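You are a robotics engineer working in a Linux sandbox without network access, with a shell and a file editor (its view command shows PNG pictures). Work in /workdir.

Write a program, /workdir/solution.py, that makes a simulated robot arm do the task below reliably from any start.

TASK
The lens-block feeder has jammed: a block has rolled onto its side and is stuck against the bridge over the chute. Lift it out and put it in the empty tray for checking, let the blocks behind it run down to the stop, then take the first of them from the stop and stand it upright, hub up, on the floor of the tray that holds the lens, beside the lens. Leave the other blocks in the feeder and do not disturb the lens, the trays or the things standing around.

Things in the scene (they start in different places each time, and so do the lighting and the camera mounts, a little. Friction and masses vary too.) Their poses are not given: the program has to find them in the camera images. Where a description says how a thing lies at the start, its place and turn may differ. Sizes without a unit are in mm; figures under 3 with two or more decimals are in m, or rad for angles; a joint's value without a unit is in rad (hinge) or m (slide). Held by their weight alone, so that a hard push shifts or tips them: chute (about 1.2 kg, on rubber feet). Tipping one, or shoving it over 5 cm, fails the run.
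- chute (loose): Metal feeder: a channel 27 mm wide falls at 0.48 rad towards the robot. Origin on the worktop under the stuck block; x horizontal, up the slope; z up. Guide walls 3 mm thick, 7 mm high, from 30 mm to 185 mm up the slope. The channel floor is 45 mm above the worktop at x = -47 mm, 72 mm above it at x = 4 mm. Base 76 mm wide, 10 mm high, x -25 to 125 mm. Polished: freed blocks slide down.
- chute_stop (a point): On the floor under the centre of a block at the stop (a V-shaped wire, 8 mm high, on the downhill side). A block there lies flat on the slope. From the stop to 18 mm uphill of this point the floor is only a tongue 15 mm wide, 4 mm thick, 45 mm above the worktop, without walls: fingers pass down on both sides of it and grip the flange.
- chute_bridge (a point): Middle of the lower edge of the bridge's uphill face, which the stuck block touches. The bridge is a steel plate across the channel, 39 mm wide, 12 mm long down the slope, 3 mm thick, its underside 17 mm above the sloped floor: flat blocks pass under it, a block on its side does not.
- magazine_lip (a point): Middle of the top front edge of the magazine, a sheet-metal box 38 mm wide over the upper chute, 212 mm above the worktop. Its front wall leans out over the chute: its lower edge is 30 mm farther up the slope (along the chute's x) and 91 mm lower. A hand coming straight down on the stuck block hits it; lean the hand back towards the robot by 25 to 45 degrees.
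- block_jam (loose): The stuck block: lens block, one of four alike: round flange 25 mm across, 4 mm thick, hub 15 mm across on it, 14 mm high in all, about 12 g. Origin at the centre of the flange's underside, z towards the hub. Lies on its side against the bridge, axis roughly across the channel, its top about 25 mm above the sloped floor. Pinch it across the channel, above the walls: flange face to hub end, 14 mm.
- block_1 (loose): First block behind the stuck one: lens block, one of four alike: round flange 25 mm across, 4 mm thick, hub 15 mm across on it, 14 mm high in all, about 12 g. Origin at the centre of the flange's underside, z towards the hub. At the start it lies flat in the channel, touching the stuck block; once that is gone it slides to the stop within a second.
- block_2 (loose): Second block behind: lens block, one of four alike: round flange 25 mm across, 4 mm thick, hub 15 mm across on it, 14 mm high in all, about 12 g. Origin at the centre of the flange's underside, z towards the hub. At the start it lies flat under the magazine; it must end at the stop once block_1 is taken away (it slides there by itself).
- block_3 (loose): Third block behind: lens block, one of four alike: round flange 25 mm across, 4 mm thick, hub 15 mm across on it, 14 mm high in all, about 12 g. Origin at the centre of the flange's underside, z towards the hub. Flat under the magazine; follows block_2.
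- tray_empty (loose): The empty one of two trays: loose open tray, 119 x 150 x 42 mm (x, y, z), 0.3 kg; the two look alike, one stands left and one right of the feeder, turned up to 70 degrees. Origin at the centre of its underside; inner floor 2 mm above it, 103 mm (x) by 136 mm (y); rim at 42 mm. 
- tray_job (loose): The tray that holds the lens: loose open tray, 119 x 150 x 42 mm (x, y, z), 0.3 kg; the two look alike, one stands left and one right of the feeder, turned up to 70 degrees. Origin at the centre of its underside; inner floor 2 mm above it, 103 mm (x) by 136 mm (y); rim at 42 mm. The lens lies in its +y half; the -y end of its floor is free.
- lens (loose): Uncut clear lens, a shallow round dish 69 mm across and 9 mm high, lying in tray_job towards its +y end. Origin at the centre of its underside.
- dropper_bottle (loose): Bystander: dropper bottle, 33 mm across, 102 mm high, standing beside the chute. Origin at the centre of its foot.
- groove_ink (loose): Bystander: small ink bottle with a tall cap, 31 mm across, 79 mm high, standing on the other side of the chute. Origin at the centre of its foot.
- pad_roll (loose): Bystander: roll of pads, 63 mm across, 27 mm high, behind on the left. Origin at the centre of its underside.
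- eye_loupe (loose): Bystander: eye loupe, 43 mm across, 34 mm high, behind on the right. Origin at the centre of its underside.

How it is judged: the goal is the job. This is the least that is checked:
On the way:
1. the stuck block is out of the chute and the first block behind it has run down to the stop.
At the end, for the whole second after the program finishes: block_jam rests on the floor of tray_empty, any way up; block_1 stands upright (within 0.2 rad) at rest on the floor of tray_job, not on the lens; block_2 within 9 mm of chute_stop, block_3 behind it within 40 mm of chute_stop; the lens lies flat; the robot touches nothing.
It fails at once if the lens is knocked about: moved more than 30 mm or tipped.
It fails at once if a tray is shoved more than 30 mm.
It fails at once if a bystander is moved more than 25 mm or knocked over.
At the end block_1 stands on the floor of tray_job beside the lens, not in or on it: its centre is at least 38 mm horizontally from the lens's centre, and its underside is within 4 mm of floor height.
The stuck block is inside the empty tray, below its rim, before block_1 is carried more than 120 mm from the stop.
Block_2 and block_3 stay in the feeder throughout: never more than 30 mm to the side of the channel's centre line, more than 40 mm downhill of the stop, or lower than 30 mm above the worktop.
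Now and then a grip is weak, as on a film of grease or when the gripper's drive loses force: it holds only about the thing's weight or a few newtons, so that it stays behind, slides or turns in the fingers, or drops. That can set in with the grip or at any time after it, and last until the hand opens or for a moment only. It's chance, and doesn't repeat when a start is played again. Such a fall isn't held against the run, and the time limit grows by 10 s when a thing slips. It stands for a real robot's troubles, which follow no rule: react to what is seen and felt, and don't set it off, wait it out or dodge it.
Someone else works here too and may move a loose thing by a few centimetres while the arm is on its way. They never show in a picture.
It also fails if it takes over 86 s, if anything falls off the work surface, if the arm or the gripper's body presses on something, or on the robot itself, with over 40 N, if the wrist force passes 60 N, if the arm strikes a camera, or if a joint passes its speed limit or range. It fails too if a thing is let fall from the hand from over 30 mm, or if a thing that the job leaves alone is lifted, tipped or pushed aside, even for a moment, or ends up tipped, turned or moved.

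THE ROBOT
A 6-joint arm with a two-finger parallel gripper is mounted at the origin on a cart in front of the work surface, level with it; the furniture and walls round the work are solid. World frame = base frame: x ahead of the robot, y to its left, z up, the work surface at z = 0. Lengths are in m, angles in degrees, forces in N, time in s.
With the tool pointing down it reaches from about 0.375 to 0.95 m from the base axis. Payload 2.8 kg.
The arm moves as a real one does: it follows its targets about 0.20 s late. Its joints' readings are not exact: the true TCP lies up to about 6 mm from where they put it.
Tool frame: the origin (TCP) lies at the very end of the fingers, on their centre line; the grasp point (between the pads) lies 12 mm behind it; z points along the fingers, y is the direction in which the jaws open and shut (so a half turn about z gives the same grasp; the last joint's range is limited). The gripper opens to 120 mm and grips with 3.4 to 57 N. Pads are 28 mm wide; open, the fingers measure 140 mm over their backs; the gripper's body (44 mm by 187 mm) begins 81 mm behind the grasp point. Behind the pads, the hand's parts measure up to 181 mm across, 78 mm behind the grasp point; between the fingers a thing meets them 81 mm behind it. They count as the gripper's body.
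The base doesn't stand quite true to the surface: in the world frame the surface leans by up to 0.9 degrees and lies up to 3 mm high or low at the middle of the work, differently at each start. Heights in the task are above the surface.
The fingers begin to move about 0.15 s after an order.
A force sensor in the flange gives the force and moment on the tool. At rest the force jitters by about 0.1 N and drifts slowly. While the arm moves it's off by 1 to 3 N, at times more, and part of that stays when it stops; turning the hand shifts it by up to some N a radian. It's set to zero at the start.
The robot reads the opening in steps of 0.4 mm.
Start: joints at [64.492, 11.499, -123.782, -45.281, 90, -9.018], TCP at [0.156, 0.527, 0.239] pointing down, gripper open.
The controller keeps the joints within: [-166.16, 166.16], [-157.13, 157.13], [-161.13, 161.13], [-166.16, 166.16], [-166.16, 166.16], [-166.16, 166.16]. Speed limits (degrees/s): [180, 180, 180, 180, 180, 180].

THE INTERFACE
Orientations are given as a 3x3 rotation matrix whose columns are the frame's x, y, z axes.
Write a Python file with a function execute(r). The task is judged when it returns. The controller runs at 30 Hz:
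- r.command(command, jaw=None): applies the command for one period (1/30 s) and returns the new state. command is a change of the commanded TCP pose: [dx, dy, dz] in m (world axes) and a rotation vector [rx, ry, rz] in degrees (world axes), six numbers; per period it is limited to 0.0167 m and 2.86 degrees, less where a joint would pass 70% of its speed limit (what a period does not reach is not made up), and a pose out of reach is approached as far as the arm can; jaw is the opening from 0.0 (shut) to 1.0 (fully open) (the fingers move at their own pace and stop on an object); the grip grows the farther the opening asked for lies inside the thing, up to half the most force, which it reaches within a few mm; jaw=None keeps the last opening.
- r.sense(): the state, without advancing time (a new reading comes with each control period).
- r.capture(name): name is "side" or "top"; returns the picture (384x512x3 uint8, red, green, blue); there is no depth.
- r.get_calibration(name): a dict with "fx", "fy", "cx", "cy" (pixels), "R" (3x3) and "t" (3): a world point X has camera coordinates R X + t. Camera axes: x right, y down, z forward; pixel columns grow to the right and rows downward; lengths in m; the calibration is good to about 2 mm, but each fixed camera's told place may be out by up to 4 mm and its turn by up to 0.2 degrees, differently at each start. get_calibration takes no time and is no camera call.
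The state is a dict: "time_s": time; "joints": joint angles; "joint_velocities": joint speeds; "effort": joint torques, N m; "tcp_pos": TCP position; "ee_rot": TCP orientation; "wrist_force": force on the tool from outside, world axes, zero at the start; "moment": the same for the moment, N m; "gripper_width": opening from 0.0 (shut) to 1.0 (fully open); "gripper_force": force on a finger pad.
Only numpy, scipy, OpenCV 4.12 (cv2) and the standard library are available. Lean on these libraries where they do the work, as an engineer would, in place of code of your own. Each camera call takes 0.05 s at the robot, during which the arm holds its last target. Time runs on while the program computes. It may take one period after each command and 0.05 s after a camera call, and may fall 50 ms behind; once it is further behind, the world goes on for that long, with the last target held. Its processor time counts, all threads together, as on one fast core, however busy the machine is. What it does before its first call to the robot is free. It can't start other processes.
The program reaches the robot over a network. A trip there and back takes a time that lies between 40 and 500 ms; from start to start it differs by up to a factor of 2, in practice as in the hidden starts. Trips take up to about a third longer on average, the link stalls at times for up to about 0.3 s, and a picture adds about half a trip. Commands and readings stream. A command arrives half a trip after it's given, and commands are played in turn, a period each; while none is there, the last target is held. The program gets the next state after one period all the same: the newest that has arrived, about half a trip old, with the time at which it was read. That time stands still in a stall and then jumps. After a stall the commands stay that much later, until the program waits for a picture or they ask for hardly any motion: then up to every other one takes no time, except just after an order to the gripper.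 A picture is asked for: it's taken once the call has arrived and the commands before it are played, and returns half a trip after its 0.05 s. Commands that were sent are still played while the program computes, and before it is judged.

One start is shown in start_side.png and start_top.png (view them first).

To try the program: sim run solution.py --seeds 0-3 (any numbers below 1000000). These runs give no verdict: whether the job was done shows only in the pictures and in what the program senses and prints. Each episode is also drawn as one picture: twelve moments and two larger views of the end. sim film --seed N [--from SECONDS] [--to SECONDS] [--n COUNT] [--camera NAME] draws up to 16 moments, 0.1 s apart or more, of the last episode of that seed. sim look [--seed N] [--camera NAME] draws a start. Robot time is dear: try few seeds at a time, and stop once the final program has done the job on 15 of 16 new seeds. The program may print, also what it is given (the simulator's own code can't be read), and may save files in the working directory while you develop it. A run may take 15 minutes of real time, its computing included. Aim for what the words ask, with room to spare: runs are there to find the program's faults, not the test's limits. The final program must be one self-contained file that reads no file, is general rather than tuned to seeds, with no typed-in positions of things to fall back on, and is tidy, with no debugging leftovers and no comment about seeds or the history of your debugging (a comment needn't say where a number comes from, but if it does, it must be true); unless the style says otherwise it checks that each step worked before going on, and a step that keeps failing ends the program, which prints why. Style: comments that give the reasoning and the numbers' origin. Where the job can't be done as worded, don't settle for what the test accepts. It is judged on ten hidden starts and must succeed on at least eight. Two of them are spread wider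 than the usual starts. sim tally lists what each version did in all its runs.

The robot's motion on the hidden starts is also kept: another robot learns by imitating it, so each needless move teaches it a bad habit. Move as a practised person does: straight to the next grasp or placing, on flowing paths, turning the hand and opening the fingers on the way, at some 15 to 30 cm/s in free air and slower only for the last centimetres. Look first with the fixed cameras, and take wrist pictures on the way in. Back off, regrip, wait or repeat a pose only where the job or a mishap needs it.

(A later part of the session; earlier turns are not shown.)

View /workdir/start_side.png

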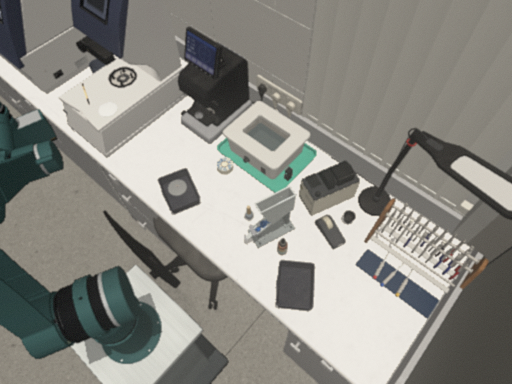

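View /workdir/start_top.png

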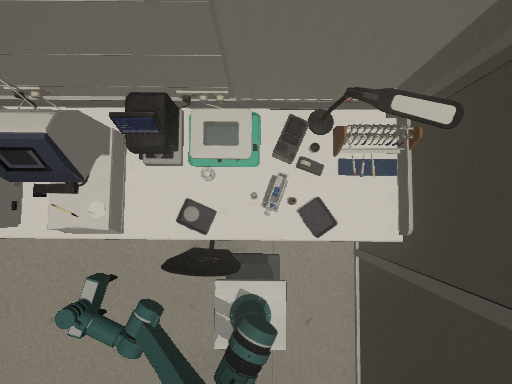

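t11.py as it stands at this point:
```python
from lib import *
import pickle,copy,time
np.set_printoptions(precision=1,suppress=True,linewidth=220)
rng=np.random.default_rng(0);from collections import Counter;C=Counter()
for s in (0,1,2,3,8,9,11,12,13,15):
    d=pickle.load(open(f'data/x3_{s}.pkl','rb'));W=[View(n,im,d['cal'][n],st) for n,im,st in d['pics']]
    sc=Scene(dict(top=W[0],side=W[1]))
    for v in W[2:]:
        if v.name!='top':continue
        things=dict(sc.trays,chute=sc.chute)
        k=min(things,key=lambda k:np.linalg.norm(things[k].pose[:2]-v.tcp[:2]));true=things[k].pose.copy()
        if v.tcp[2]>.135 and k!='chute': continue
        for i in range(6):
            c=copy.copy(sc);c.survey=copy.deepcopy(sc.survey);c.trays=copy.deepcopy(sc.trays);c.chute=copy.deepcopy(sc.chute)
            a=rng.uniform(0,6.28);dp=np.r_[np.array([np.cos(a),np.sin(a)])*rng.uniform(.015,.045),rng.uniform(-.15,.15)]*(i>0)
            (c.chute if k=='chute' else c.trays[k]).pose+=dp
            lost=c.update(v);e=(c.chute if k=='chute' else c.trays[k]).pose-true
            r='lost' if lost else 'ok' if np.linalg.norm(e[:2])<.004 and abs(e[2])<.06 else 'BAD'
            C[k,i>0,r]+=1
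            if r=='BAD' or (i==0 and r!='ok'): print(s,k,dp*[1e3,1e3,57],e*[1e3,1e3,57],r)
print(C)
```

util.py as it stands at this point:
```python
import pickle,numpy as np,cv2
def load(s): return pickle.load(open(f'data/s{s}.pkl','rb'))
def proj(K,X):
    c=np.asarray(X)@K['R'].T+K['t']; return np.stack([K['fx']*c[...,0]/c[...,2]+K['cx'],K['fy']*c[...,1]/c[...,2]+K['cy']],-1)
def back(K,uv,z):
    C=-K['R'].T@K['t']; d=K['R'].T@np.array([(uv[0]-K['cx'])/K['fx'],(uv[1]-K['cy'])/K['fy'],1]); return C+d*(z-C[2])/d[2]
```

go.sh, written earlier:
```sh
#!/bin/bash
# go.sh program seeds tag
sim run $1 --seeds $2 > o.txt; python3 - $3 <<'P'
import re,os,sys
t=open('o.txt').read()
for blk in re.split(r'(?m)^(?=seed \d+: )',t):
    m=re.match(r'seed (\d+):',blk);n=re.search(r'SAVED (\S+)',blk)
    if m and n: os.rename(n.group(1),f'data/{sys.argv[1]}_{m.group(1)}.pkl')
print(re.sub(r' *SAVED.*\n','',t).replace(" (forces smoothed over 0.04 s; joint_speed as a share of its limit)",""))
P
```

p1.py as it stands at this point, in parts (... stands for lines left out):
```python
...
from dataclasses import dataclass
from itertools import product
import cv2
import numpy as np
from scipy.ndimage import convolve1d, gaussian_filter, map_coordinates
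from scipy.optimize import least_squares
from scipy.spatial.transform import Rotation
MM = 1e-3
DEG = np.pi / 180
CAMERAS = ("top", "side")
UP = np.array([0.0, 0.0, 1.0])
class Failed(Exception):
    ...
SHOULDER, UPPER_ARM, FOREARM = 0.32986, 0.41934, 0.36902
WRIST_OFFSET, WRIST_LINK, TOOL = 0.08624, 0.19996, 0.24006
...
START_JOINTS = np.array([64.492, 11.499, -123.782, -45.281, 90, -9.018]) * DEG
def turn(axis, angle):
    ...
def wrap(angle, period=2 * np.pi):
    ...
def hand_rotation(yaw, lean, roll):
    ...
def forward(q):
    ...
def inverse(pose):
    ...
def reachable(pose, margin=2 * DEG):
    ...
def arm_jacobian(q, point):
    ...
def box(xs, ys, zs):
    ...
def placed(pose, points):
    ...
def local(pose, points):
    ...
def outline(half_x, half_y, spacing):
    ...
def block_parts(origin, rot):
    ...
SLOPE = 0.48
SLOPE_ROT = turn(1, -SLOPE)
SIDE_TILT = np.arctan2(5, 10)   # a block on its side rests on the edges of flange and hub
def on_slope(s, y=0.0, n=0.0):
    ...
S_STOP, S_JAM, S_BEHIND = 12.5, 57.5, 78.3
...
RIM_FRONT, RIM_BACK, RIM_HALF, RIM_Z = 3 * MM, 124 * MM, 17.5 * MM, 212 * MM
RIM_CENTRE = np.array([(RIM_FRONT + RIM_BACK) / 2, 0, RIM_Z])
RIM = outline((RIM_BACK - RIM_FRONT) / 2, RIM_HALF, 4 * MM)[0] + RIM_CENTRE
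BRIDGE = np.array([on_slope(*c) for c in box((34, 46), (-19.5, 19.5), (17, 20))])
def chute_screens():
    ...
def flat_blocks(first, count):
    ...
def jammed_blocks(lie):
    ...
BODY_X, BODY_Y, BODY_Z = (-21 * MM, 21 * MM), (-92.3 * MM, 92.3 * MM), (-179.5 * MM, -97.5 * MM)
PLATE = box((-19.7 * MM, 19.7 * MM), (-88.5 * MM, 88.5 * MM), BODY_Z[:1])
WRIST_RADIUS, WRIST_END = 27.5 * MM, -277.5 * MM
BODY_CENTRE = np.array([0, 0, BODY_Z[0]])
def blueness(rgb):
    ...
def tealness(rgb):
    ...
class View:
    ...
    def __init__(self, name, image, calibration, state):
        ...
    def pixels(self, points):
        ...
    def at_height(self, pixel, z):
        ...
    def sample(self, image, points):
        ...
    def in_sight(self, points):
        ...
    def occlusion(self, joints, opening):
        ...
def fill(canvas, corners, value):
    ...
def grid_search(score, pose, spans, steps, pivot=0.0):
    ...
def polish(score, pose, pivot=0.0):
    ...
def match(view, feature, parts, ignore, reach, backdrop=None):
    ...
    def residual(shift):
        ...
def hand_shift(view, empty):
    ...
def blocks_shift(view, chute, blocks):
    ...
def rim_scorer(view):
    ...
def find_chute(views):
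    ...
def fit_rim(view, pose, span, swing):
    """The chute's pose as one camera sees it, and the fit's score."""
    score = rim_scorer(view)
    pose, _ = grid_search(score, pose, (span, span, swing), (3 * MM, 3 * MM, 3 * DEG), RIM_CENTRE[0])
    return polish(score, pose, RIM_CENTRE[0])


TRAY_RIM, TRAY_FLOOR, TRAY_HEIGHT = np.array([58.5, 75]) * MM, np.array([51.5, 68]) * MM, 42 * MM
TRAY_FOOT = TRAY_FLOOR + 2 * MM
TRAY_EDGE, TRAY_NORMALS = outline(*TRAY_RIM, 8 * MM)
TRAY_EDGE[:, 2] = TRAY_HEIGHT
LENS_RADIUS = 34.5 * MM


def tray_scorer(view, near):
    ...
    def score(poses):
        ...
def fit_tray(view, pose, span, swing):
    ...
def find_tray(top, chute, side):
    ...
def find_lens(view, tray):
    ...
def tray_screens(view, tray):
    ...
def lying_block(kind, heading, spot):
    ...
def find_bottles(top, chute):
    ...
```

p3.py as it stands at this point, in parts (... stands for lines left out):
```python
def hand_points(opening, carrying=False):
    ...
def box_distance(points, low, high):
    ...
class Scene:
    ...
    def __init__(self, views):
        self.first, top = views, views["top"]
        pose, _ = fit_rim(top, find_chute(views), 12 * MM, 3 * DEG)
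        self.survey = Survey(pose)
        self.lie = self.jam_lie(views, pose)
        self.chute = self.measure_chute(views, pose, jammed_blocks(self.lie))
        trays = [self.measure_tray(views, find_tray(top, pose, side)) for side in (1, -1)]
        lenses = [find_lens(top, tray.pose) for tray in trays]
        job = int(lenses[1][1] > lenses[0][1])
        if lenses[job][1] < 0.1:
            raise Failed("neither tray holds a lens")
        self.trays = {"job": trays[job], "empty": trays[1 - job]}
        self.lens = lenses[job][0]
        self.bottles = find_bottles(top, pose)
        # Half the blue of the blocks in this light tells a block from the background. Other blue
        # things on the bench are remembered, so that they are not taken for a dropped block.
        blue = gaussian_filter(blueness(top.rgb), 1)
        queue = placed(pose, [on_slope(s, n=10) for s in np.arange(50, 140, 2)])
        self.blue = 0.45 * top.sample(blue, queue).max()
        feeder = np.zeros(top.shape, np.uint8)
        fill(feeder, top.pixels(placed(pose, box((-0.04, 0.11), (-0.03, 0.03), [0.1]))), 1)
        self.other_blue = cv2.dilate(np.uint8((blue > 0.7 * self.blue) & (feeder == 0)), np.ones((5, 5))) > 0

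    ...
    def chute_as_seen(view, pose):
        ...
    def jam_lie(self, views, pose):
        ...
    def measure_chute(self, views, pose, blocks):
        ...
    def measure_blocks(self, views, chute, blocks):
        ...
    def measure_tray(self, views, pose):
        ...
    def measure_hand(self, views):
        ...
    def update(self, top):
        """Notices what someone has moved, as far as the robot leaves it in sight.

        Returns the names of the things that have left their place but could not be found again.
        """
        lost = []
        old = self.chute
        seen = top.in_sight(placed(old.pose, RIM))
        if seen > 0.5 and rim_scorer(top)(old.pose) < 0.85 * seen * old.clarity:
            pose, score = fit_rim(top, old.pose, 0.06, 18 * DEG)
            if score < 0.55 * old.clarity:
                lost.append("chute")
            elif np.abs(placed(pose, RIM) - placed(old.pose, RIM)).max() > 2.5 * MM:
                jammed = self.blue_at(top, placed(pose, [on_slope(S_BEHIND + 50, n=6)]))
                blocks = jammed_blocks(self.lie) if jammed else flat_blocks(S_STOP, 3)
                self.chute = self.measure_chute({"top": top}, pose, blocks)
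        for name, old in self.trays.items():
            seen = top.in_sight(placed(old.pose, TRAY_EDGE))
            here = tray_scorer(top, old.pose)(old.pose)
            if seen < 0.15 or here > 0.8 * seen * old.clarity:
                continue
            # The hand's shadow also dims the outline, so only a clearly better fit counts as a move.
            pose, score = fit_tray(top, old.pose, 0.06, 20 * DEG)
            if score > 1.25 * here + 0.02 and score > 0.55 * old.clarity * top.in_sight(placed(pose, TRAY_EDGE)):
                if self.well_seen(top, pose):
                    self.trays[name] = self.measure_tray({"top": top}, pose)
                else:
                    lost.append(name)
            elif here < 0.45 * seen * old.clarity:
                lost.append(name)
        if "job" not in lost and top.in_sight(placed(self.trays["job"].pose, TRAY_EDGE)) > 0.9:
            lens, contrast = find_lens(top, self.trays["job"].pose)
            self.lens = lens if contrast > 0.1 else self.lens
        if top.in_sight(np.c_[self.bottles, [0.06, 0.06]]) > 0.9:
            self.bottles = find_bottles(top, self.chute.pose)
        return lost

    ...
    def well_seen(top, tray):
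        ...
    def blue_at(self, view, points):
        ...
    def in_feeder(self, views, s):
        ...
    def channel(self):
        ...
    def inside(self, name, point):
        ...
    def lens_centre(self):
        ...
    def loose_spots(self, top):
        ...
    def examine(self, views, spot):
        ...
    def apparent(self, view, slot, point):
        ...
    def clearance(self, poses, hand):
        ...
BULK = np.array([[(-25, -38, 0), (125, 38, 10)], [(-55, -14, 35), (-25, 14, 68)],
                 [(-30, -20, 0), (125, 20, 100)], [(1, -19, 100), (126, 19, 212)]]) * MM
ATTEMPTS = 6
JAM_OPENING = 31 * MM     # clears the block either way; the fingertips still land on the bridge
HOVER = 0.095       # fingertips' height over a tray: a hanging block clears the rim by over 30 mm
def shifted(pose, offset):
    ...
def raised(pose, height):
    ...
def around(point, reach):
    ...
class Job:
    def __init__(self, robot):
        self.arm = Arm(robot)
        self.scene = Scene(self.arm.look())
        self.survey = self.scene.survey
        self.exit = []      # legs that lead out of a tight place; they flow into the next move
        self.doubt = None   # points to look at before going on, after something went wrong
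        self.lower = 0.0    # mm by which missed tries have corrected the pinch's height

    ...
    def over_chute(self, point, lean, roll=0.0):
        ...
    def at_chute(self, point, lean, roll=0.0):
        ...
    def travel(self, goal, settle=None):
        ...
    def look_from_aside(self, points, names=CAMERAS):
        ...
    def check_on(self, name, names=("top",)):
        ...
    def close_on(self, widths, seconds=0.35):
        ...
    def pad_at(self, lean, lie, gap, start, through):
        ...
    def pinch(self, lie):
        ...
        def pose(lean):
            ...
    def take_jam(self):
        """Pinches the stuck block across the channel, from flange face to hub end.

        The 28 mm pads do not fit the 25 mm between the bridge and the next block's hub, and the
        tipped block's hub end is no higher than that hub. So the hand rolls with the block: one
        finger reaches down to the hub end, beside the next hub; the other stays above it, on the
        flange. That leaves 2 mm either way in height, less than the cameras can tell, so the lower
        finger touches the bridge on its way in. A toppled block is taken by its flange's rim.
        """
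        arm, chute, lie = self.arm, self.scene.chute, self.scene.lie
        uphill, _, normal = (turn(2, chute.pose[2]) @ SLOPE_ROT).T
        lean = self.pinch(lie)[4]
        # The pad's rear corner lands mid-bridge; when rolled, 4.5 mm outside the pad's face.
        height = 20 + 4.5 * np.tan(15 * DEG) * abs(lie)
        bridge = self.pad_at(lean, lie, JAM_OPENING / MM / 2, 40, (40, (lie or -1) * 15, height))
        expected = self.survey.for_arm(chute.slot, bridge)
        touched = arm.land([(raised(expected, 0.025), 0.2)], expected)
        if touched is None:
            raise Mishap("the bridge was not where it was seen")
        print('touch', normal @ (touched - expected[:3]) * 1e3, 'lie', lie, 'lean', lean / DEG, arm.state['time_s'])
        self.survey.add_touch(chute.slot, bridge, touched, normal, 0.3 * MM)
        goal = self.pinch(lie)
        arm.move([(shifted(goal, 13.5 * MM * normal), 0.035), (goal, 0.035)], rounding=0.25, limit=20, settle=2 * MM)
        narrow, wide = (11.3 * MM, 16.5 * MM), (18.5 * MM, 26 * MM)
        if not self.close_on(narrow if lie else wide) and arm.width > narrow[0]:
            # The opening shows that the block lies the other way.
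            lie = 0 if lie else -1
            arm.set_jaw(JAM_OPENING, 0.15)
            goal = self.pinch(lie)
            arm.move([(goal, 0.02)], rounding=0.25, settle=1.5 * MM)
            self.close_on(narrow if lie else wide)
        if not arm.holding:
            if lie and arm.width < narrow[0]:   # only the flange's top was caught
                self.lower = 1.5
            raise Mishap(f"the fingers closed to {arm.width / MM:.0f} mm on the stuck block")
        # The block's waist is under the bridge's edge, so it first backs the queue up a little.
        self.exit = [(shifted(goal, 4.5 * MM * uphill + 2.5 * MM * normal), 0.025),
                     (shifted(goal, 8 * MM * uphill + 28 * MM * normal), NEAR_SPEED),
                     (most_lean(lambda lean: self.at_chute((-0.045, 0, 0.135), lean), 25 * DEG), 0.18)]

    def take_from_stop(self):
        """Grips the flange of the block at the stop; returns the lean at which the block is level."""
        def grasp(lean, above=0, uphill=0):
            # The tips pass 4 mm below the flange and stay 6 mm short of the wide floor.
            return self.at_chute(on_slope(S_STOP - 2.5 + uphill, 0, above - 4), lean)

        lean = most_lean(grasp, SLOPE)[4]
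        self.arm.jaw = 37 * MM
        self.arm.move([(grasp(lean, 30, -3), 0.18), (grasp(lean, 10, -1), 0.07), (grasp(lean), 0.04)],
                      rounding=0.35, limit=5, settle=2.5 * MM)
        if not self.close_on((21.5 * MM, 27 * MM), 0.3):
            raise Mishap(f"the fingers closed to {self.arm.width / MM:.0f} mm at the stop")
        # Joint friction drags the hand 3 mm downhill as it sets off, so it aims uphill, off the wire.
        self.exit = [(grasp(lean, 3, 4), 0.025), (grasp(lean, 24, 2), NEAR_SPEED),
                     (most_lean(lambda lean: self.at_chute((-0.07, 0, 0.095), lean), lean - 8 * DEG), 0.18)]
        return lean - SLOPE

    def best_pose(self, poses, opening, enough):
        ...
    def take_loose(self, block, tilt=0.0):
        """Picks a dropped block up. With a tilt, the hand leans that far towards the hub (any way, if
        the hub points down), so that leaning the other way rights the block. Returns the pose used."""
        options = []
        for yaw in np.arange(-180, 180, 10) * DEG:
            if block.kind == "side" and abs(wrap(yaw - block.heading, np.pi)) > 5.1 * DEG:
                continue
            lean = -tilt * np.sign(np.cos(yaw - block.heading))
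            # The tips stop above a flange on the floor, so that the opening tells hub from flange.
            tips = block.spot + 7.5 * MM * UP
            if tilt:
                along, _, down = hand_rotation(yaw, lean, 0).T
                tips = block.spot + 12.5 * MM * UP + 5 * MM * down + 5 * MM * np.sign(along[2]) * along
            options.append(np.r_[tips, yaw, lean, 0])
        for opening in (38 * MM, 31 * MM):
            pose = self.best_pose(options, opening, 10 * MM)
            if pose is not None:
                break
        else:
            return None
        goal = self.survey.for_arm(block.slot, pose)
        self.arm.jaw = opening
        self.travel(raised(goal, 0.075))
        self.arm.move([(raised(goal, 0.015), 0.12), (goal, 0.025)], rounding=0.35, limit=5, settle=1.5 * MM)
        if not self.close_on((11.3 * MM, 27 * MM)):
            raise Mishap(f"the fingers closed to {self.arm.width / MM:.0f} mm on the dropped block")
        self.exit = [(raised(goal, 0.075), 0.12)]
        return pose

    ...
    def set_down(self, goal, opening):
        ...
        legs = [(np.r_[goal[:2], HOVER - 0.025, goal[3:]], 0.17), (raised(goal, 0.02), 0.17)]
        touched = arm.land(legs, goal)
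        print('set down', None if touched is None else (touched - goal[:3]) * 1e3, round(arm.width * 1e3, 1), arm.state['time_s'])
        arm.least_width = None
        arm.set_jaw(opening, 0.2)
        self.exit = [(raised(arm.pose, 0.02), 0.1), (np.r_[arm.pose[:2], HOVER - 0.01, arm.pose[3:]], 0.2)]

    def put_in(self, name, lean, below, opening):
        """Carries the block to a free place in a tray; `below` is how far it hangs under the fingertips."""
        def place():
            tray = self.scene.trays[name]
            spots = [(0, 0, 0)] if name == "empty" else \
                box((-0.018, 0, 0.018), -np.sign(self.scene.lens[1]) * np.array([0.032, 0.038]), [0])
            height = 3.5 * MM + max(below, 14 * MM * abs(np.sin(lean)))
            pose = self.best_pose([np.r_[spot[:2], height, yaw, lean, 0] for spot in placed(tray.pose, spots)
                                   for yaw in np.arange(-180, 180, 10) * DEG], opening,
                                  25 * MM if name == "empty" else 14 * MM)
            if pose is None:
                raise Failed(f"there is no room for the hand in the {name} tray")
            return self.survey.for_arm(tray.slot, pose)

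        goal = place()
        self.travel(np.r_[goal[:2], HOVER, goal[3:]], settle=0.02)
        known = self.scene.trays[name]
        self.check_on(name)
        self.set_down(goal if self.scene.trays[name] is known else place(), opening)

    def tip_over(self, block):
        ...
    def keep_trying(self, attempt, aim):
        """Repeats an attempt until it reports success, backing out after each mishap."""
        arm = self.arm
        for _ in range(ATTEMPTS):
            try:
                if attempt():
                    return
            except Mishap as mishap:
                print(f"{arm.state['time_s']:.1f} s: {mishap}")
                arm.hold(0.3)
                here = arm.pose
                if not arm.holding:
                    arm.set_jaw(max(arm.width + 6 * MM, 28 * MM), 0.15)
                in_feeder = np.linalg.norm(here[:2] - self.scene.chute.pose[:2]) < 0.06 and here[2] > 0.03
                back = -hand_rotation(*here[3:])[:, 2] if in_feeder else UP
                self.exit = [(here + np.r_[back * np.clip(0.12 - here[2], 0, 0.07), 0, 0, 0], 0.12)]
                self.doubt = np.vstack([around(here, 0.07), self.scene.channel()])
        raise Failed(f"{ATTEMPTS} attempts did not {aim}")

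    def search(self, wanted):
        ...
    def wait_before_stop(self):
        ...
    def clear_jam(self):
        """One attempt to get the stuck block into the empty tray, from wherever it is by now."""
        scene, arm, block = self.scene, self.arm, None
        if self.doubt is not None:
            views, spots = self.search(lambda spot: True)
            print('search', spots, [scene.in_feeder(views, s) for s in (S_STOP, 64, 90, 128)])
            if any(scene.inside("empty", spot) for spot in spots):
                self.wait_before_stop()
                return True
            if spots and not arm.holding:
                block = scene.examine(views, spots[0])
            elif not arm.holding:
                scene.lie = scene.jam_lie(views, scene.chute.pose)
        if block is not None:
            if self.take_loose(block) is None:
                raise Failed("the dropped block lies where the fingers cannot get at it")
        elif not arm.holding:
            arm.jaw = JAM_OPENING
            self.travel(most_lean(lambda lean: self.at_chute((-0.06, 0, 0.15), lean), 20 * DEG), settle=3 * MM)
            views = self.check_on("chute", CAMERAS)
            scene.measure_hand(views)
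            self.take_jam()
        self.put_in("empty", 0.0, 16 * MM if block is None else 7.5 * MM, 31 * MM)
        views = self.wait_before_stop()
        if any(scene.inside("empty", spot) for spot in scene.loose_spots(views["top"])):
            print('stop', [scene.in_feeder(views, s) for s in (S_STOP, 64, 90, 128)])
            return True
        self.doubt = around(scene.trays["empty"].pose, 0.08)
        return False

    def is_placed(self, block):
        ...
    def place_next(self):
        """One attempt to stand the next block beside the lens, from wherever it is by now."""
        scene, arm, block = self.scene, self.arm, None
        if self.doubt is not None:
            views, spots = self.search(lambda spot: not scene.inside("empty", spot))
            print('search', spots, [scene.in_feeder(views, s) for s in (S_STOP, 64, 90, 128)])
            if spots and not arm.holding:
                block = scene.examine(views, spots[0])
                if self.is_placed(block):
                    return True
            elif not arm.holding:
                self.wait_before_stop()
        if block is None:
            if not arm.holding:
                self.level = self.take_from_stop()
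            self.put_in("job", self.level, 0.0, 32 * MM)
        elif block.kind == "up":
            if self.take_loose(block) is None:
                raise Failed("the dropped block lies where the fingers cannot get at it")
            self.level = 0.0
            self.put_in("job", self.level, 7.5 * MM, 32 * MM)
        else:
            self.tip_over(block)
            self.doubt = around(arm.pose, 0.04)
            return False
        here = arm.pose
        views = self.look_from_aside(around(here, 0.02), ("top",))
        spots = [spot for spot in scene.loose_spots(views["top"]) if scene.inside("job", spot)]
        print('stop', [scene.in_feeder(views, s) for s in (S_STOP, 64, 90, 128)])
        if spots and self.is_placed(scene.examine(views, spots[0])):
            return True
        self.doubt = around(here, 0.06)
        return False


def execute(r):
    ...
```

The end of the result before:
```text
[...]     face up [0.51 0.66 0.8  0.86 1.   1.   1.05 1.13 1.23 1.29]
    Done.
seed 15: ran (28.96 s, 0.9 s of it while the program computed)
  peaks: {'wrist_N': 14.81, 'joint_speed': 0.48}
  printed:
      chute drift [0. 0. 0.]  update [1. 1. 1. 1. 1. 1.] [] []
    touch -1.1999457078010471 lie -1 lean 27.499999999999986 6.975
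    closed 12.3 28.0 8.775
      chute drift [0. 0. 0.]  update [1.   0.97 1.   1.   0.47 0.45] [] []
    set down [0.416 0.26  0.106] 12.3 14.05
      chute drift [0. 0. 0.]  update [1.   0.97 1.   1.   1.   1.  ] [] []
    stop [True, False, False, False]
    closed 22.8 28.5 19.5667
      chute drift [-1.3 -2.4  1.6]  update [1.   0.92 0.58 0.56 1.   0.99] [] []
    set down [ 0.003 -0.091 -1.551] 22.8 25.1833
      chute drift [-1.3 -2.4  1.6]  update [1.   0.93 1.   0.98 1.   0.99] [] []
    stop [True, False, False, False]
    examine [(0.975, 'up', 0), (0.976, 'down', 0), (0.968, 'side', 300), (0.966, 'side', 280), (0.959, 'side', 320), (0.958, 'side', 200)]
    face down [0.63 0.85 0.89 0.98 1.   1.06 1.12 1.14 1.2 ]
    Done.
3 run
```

```bash
cd /workdir; python3 - <<'E'
s=open('p1.py').read()
s=s.replace('''TRAY_RIM, TRAY_FLOOR,''','''def fit_chute(top, pose, span, swing, fillings):
    """The chute's nominal pose, which of the possible fillings with blocks it holds, and how well they fit.

    Other bright lines can pass for the rim's ends, so the blocks decide the place along the channel.
    """
    def judged(pose):
        fits = [blocks_shift(top, pose, blocks) for blocks in fillings]
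        qualities = [quality - 0.05 * shift @ shift for shift, quality in fits]
        return pose, int(np.argmax(qualities)), max(qualities)

    best = judged(fit_rim(top, pose, span, swing)[0])
    if best[2] < 0.85:
        slid = [np.r_[placed(best[0], [(x, 0, 0)])[0, :2], best[0][2]] for x in np.arange(-36, 37, 4) * MM]
        pose = max(map(judged, slid), key=lambda fit: fit[2])[0]
        best = judged(polish(rim_scorer(top), pose, RIM_CENTRE[0])[0])
    return best


TRAY_RIM, TRAY_FLOOR,''',1)
open('p1.py','w').write(s)
s=open('p3.py').read()
s=s.replace('''        pose, _ = fit_rim(top, find_chute(views), 12 * MM, 3 * DEG)
''','''        pose, _, quality = fit_chute(top, find_chute(views), 12 * MM, 3 * DEG, [jammed_blocks(-1)])
        if quality < 0.6:
            raise Failed("the feeder was not recognised")
''')
a=s.index("            pose, score = fit_rim(top, old.pose");b=s.index("        for name, old in self.trays.items():")
s=s[:a]+'''            fillings = [jammed_blocks(self.lie), flat_blocks(S_STOP, 3)]
            pose, filling, quality = fit_chute(top, old.pose, 0.06, 18 * DEG, fillings)
            if quality < 0.6:
                lost.append("chute")
            elif np.abs(placed(pose, RIM) - placed(old.pose, RIM)).max() > 2.5 * MM:
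                self.chute = self.measure_chute({"top": top}, pose, fillings[filling])
'''+s[b:]
s=s.replace('''        self.put_in("empty", 0.0, 16 * MM if block is None else 7.5 * MM, 31 * MM)''','''        self.put_in("empty", 31 * MM)''')
s=s.replace('''            if not arm.holding:
                self.level = self.take_from_stop()
            self.put_in("job", self.level, 0.0, 32 * MM)''','''            if not arm.holding:
                self.take_from_stop()
            self.put_in("job", 32 * MM)''')
s=s.replace('''            self.level = 0.0
            self.put_in("job", self.level, 7.5 * MM, 32 * MM)''','''            self.put_in("job", 32 * MM)''')
s=s.replace('''    def put_in(self, name, lean, below, opening):
        """Carries the block to a free place in a tray; `below` is how far it hangs under the fingertips."""
''','''    def put_in(self, name, opening):
        """Carries the block to a free place in a tray and sets it down there."""
        lean, below = self.level, self.below

''')
s=s.replace("        return lean - SLOPE\n","        self.level, self.below = lean - SLOPE, 0.0\n").replace("Grips the flange of the block at the stop; returns the lean at which the block is level.","Grips the flange of the block at the stop, square to the slope if the joints allow.")
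s=s.replace("        self.exit = [(raised(goal, 0.075), 0.12)]\n","        self.exit = [(raised(goal, 0.075), 0.12)]\n        self.level, self.below = 0.0, 7.5 * MM\n")
s=s.replace("        # The block's waist is under","        self.level, self.below = 0.0, (16 if lie else 7) * MM\n        # The block's waist is under")
s=s.replace("        self.lower = 0.0 ","        self.level = 0.0    # the lean at which to set the held block down\n        self.below = 0.0    # how far the held block hangs below the fingertips\n        self.lower = 0.0 ")
open('p3.py','w').write(s)
E
cat p1.py p2.py p3.py > lib.py; OMP_NUM_THREADS=1 python3 t11.py | grep -v -e 'empty \[' -e 'job \['
cat > mkinj.py <<'E'
import sys
from util import load
cfg={round(float(load(int(k))['cal_top']['t'][1]),6):eval(v) for k,v in (a.split('=') for a in sys.argv[1:])}
open('dev.py','w').write(''.join(open(f).read() for f in ('p1.py','p2.py','p3.py','rec.py'))+'''
CFG=%r
_send=Arm.send
def _s(self,pose):
    d=self.__dict__
    if 'cfg' not in d: d.update(cfg=dict(CFG[round(float(self.robot.get_calibration('top')['t'][1]),6)]),n=0,was=False,left=0)
    if self.holding and not self.was: self.n+=1;self.p0=pose[:3].copy()
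    self.was=self.holding
    if self.holding and self.n in self.cfg and np.linalg.norm(pose[:3]-self.p0)>self.cfg[self.n]*MM:
        print('INJECT',self.n,self.cfg.pop(self.n),self.state['time_s']);self.left=5;self.w=self.width+4*MM
    j=self.jaw
    if self.left: self.left-=1;self.jaw=self.w
    _send(self,pose);self.jaw=j
Arm.send=_s
_execute=execute
def execute(r):
    r=Rec(r)
    try: _execute(r)
    finally: r.save()
'''%cfg)
E
python3 mkinj.py '0={1:8}' '1={1:20}' '2={1:45}' '3={1:180}' '4={2:10}' '5={2:28}' '6={2:70}' '7={2:170}'; ./go.sh dev.py 0-7 i1
```

```text
2 chute [-33.5  25.9   1. ] [-24.8  -3.9   0.3] BAD
2 chute [-18.4  -9.8   0.4] [-24.8  -3.8   0.3] BAD
2 chute [-17.5  -2.6   8.2] [-24.8  -3.8   0.3] BAD
2 chute [-13.7  -6.6   4.7] [-24.8  -3.8   0.3] BAD
3 chute [-10.1 -37.3   5.1] [-21.1  -5.1   0.1] BAD
Counter({('chute', True, 'ok'): 100, ('empty', True, 'ok'): 44, ('job', True, 'ok'): 30, ('chute', False, 'ok'): 21, ('job', True, 'lost'): 15, ('empty', False, 'ok'): 10, ('job', False, 'ok'): 10, ('chute', True, 'BAD'): 5, ('empty', True, 'BAD'): 5, ('job', True, 'BAD'): 5, ('empty', True, 'lost'): 1})
seed 0: ran (40.59 s, 1.14 s of it while the program computed)
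  peaks: {'wrist_N': 13.03, 'joint_speed': 0.47}
  printed:
    touch 1.7173276044680637 lie -1 lean 37.0 6.4833
    closed 13.5 25.9 8.4833
    INJECT 1 8 8.9833
    9.8 s: the block slipped
    search [] [False, True, True, True]
    touch -0.010083540945461234 lie -1 lean 37.0 17.525
    closed 13.1 26.0 19.525
    set down [ 0.322  0.182 -0.281] 12.3 24.7667
    stop [True, False, False, False]
    closed 23.2 28.5 30.45
    set down [ 0.017 -0.264 -2.126] 23.2 36.5417
    stop [True, False, False, False]
    examine [(0.983, 'up', 0), (0.984, 'down', 0), (0.966, 'side', 260), (0.965, 'side', 240), (0.965, 'side', 320), (0.964, 'side', 280)]
    face down [0.48 0.86 0.87 0.92 0.98 1.02 1.09 1.14 1.15 1.17]
    Done.
seed 1: ran (37.32 s, 0.91 s of it while the program computed)
  peaks: {'wrist_N': 11.29, 'joint_speed': 0.48}
  printed:
    touch 1.4982035918125924 lie -1 lean 37.0 6.8083
    closed 12.3 27.8 8.7417
    INJECT 1 20 9.4083
    10.2 s: the block slipped
    search [array([ 0.403, -0.165,  0.   ])] [True, True, False, False]
    examine [(1.839, 'up', 0), (1.836, 'down', 0), (1.897, 'side', 200), (1.893, 'side', 220), (1.871, 'side', 240), (1.87, 'side', 180)]
    closed 18.7 25.8 17.0
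    set down [ 0.187  0.005 -2.343] 18.7 22.5917
    stop [True, False, False, False]
    closed 23.2 28.5 28.0583
    set down [ 0.114 -0.179  0.413] 23.2 33.375
    stop [True, False, False, False]
    examine [(0.981, 'up', 0), (0.98, 'down', 0), (0.972, 'side', 220), (0.969, 'side', 240), (0.968, 'side', 300), (0.965, 'side', 320)]
    face up [0.32 0.9  0.92 0.95 1.   1.07 1.08 1.14 1.16]
    Done.
seed 2: ran (37.93 s, 1.13 s of it while the program computed)
  peaks: {'wrist_N': 11.47, 'joint_speed': 0.47}
  printed:
    touch -2.3872898356213175 lie -1 lean 37.0 7.2417
    closed 13.8 24.1 9.1417
    INJECT 1 45 10.075
    10.9 s: the block slipped
    search [array([ 0.376, -0.007,  0.   ])] [True, True, False, False]
    examine [(1.937, 'up', 0), (1.931, 'down', 0), (1.918, 'side', 120), (1.917, 'side', 140), (1.914, 'side', 100), (1.912, 'side', 80)]
    face up [0.79 0.91 0.94 0.95 0.96 1.04 1.07 1.08 1.14 1.19]
    closed 17.9 25.6 17.4333
    set down [ 0.302 -0.268 -2.277] 17.9 22.6667
    stop [True, False, False, False]
    closed 22.8 28.5 28.225
    set down [ 0.129 -0.003 -0.82 ] 22.8 33.9833
    stop [True, False, False, False]
    examine [(0.969, 'up', 0), (0.971, 'down', 0), (0.966, 'side', 80), (0.963, 'side', 100), (0.961, 'side', 60), (0.953, 'side', 120)]
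    face down [0.37 0.62 0.83 0.87 0.89 1.11 1.13 1.17 1.25 1.32]
    Done.
seed 3: ran (39.42 s, 0.75 s of it while the program computed)
  peaks: {'wrist_N': 8.96, 'joint_speed': 0.45}
  printed:
    touch -4.082790785723666 lie -1 lean 37.0 7.6917
    closed 13.8 25.7 9.5917
    INJECT 1 180 11.3583
    12.2 s: the block slipped
    search [array([0.422, 0.125, 0.   ])] [True, True, False, False]
    examine [(1.678, 'up', 0), (1.67, 'down', 0), (1.864, 'side', 200), (1.861, 'side', 220), (1.836, 'side', 240), (1.836, 'side', 300)]
    closed 19.1 28.0 19.0583
    set down [ 0.185  0.082 -2.108] 19.1 24.0167
    stop [True, False, False, False]
    closed 22.8 28.5 29.85
    set down [ 0.186 -0.221  1.598] 22.8 35.475
    stop [True, False, False, False]
    examine [(0.972, 'up', 0), (0.974, 'down', 0), (0.963, 'side', 240), (0.962, 'side', 320), (0.96, 'side', 220), (0.958, 'side', 260)]
    face down [0.63 0.74 0.85 0.9  0.98 1.02 1.15 1.18 1.44 1.53]
    Done.
seed 4: ran (38.19 s, 0.79 s of it while the program computed)
  peaks: {'wrist_N': 13.85, 'joint_speed': 0.48}
  printed:
    touch 1.310550750859074 lie -1 lean 37.0 7.05
    closed 13.5 25.0 9.0167
    set down [ 0.434  0.416 -3.606] 12.3 15.1833
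    stop [True, False, False, False]
    closed 22.8 28.5 21.1583
    INJECT 2 10 21.6917
    22.5 s: the block slipped
    search [] [True, True, False, False]
    closed 23.2 28.5 29.5
    set down [ 0.048 -0.213  0.375] 23.2 34.4
    stop [True, False, False, False]
    examine [(0.983, 'up', 0), (0.983, 'down', 0), (0.959, 'side', 220), (0.959, 'side', 280), (0.959, 'side', 240), (0.957, 'side', 260)]
    face down [0.6  0.7  0.89 0.91 1.   1.05 1.07 1.16 1.32]
    Done.
seed 5: ran (24.35 s, 0.79 s of it while the program computed)
  peaks: {'wrist_N': 11.25, 'joint_speed': 0.49}
  printed:
    touch -1.1180573347328289 lie -1 lean 35.5 6.9333
    closed 13.1 26.4 8.7667
    set down [ 0.394  0.171 -0.625] 12.3 13.65
    stop [True, False, False, False]
    closed 22.8 28.5 18.4083
    INJECT 2 28 19.2083
    20.0 s: the block slipped
    search [array([ 0.358, -0.03 ,  0.   ])] [True, False, False, False]
    examine [(1.928, 'up', 0), (1.921, 'down', 0), (1.931, 'side', 40), (1.925, 'side', 60), (1.92, 'side', 160), (1.916, 'side', 20)]
    face up [0.55 0.79 0.97 1.   1.   1.   1.   1.02 1.08 1.09]
    Giving up: the dropped block lies where the fingers cannot get at it
seed 6: ran (61.9 s, 1.78 s of it while the program computed)
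  peaks: {'wrist_N': 34.57, 'joint_speed': 0.48}
  printed:
    touch -4.846991971439999 lie -1 lean 35.5 7.6333
    closed 13.5 34.6 9.4417
    10.3 s: the hand bumped into something
    10.7 s: the hand bumped into something
    search [] [True, True, False, False]
    set down [0.183 0.092 0.632] 13.1 17.9667
    stop [True, False, False, False]
    closed 23.2 28.5 23.75
    INJECT 2 70 24.9833
    25.8 s: the block slipped
    search [array([ 0.42 , -0.093,  0.   ])] [True, False, False, False]
    examine [(1.928, 'up', 0), (1.92, 'down', 0), (1.895, 'side', 40), (1.894, 'side', 60), (1.891, 'side', 100), (1.89, 'side', 80)]
    face up [0.74 0.76 0.86 0.98 0.99 1.01 1.13 1.21 1.21 1.24]
    32.7 s: the hand bumped into something
    search [array([ 0.42 , -0.093,  0.   ])] [True, False, False, False]
    examine [(1.927, 'up', 0), (1.922, 'down', 0), (1.897, 'side', 40), (1.896, 'side', 60), (1.893, 'side', 100), (1.892, 'side', 120)]
    face up [0.71 0.74 0.89 0.99 0.99 1.01 1.13 1.22 1.24 1.28]
    39.3 s: the hand bumped into something
    search [array([ 0.42 , -0.093,  0.   ])] [True, False, False, False]
    examine [(1.93, 'up', 0), (1.924, 'down', 0), (1.897, 'side', 60), (1.894, 'side', 40), (1.892, 'side', 100), (1.89, 'side', 120)]
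    face up [0.7  0.73 0.85 0.94 0.98 1.02 1.13 1.21 1.24 1.26]
    46.1 s: the hand bumped into something
    search [array([ 0.42 , -0.093,  0.   ])] [True, False, False, False]
    examine [(1.927, 'up', 0), (1.923, 'down', 0), (1.895, 'side', 40), (1.894, 'side', 100), (1.893, 'side', 60), (1.891, 'side', 80)]
    face up [0.71 0.74 0.87 0.97 1.   1.   1.14 1.21 1.26 1.26]
    52.9 s: the hand bumped into something
    search [array([ 0.42 , -0.093,  0.   ])] [True, False, False, False]
    examine [(1.924, 'up', 0), (1.919, 'down', 0), (1.892, 'side', 40), (1.892, 'side', 60), (1.887, 'side', 100), (1.886, 'side', 80)]
    face up [0.72 0.74 0.88 0.96 0.99 1.01 1.14 1.21 1.24 1.26]
    59.6 s: the hand bumped into something
    Giving up: 6 attempts did not stand the next block beside the lens
seed 7: ran (34.18 s, 1.32 s of it while the program computed)
  peaks: {'wrist_N': 9.04, 'joint_speed': 0.44}
  printed:
    touch 1.539528150326102 lie -1 lean 37.0 6.5833
    closed 13.1 26.5 8.4833
    set down [ 0.395  0.306 -1.122] 12.3 13.9167
    stop [True, False, False, False]
    closed 23.2 28.5 19.0917
    INJECT 2 170 20.6917
    21.5 s: the block slipped
    search [array([ 0.516, -0.198,  0.002])] [True, False, False, False]
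    examine [(1.978, 'up', 0), (1.976, 'down', 0), (1.955, 'side', 20), (1.955, 'side', 0), (1.947, 'side', 340), (1.942, 'side', 40)]
    face up [0.95 0.95 0.97 0.98 0.98 1.   1.   1.01 1.02 1.03 1.03 1.03]
    closed 25.4 28.5 28.0417
    29.2 s: the block slipped
    search [array([ 0.506, -0.206,  0.002])] [True, False, False, False]
    examine [(1.68, 'up', 0), (1.666, 'down', 0), (1.928, 'side', 160), (1.879, 'side', 180), (1.848, 'side', 140), (1.796, 'side', 300)]
    Giving up: the dropped block lies where the fingers cannot get at it
8 run
```

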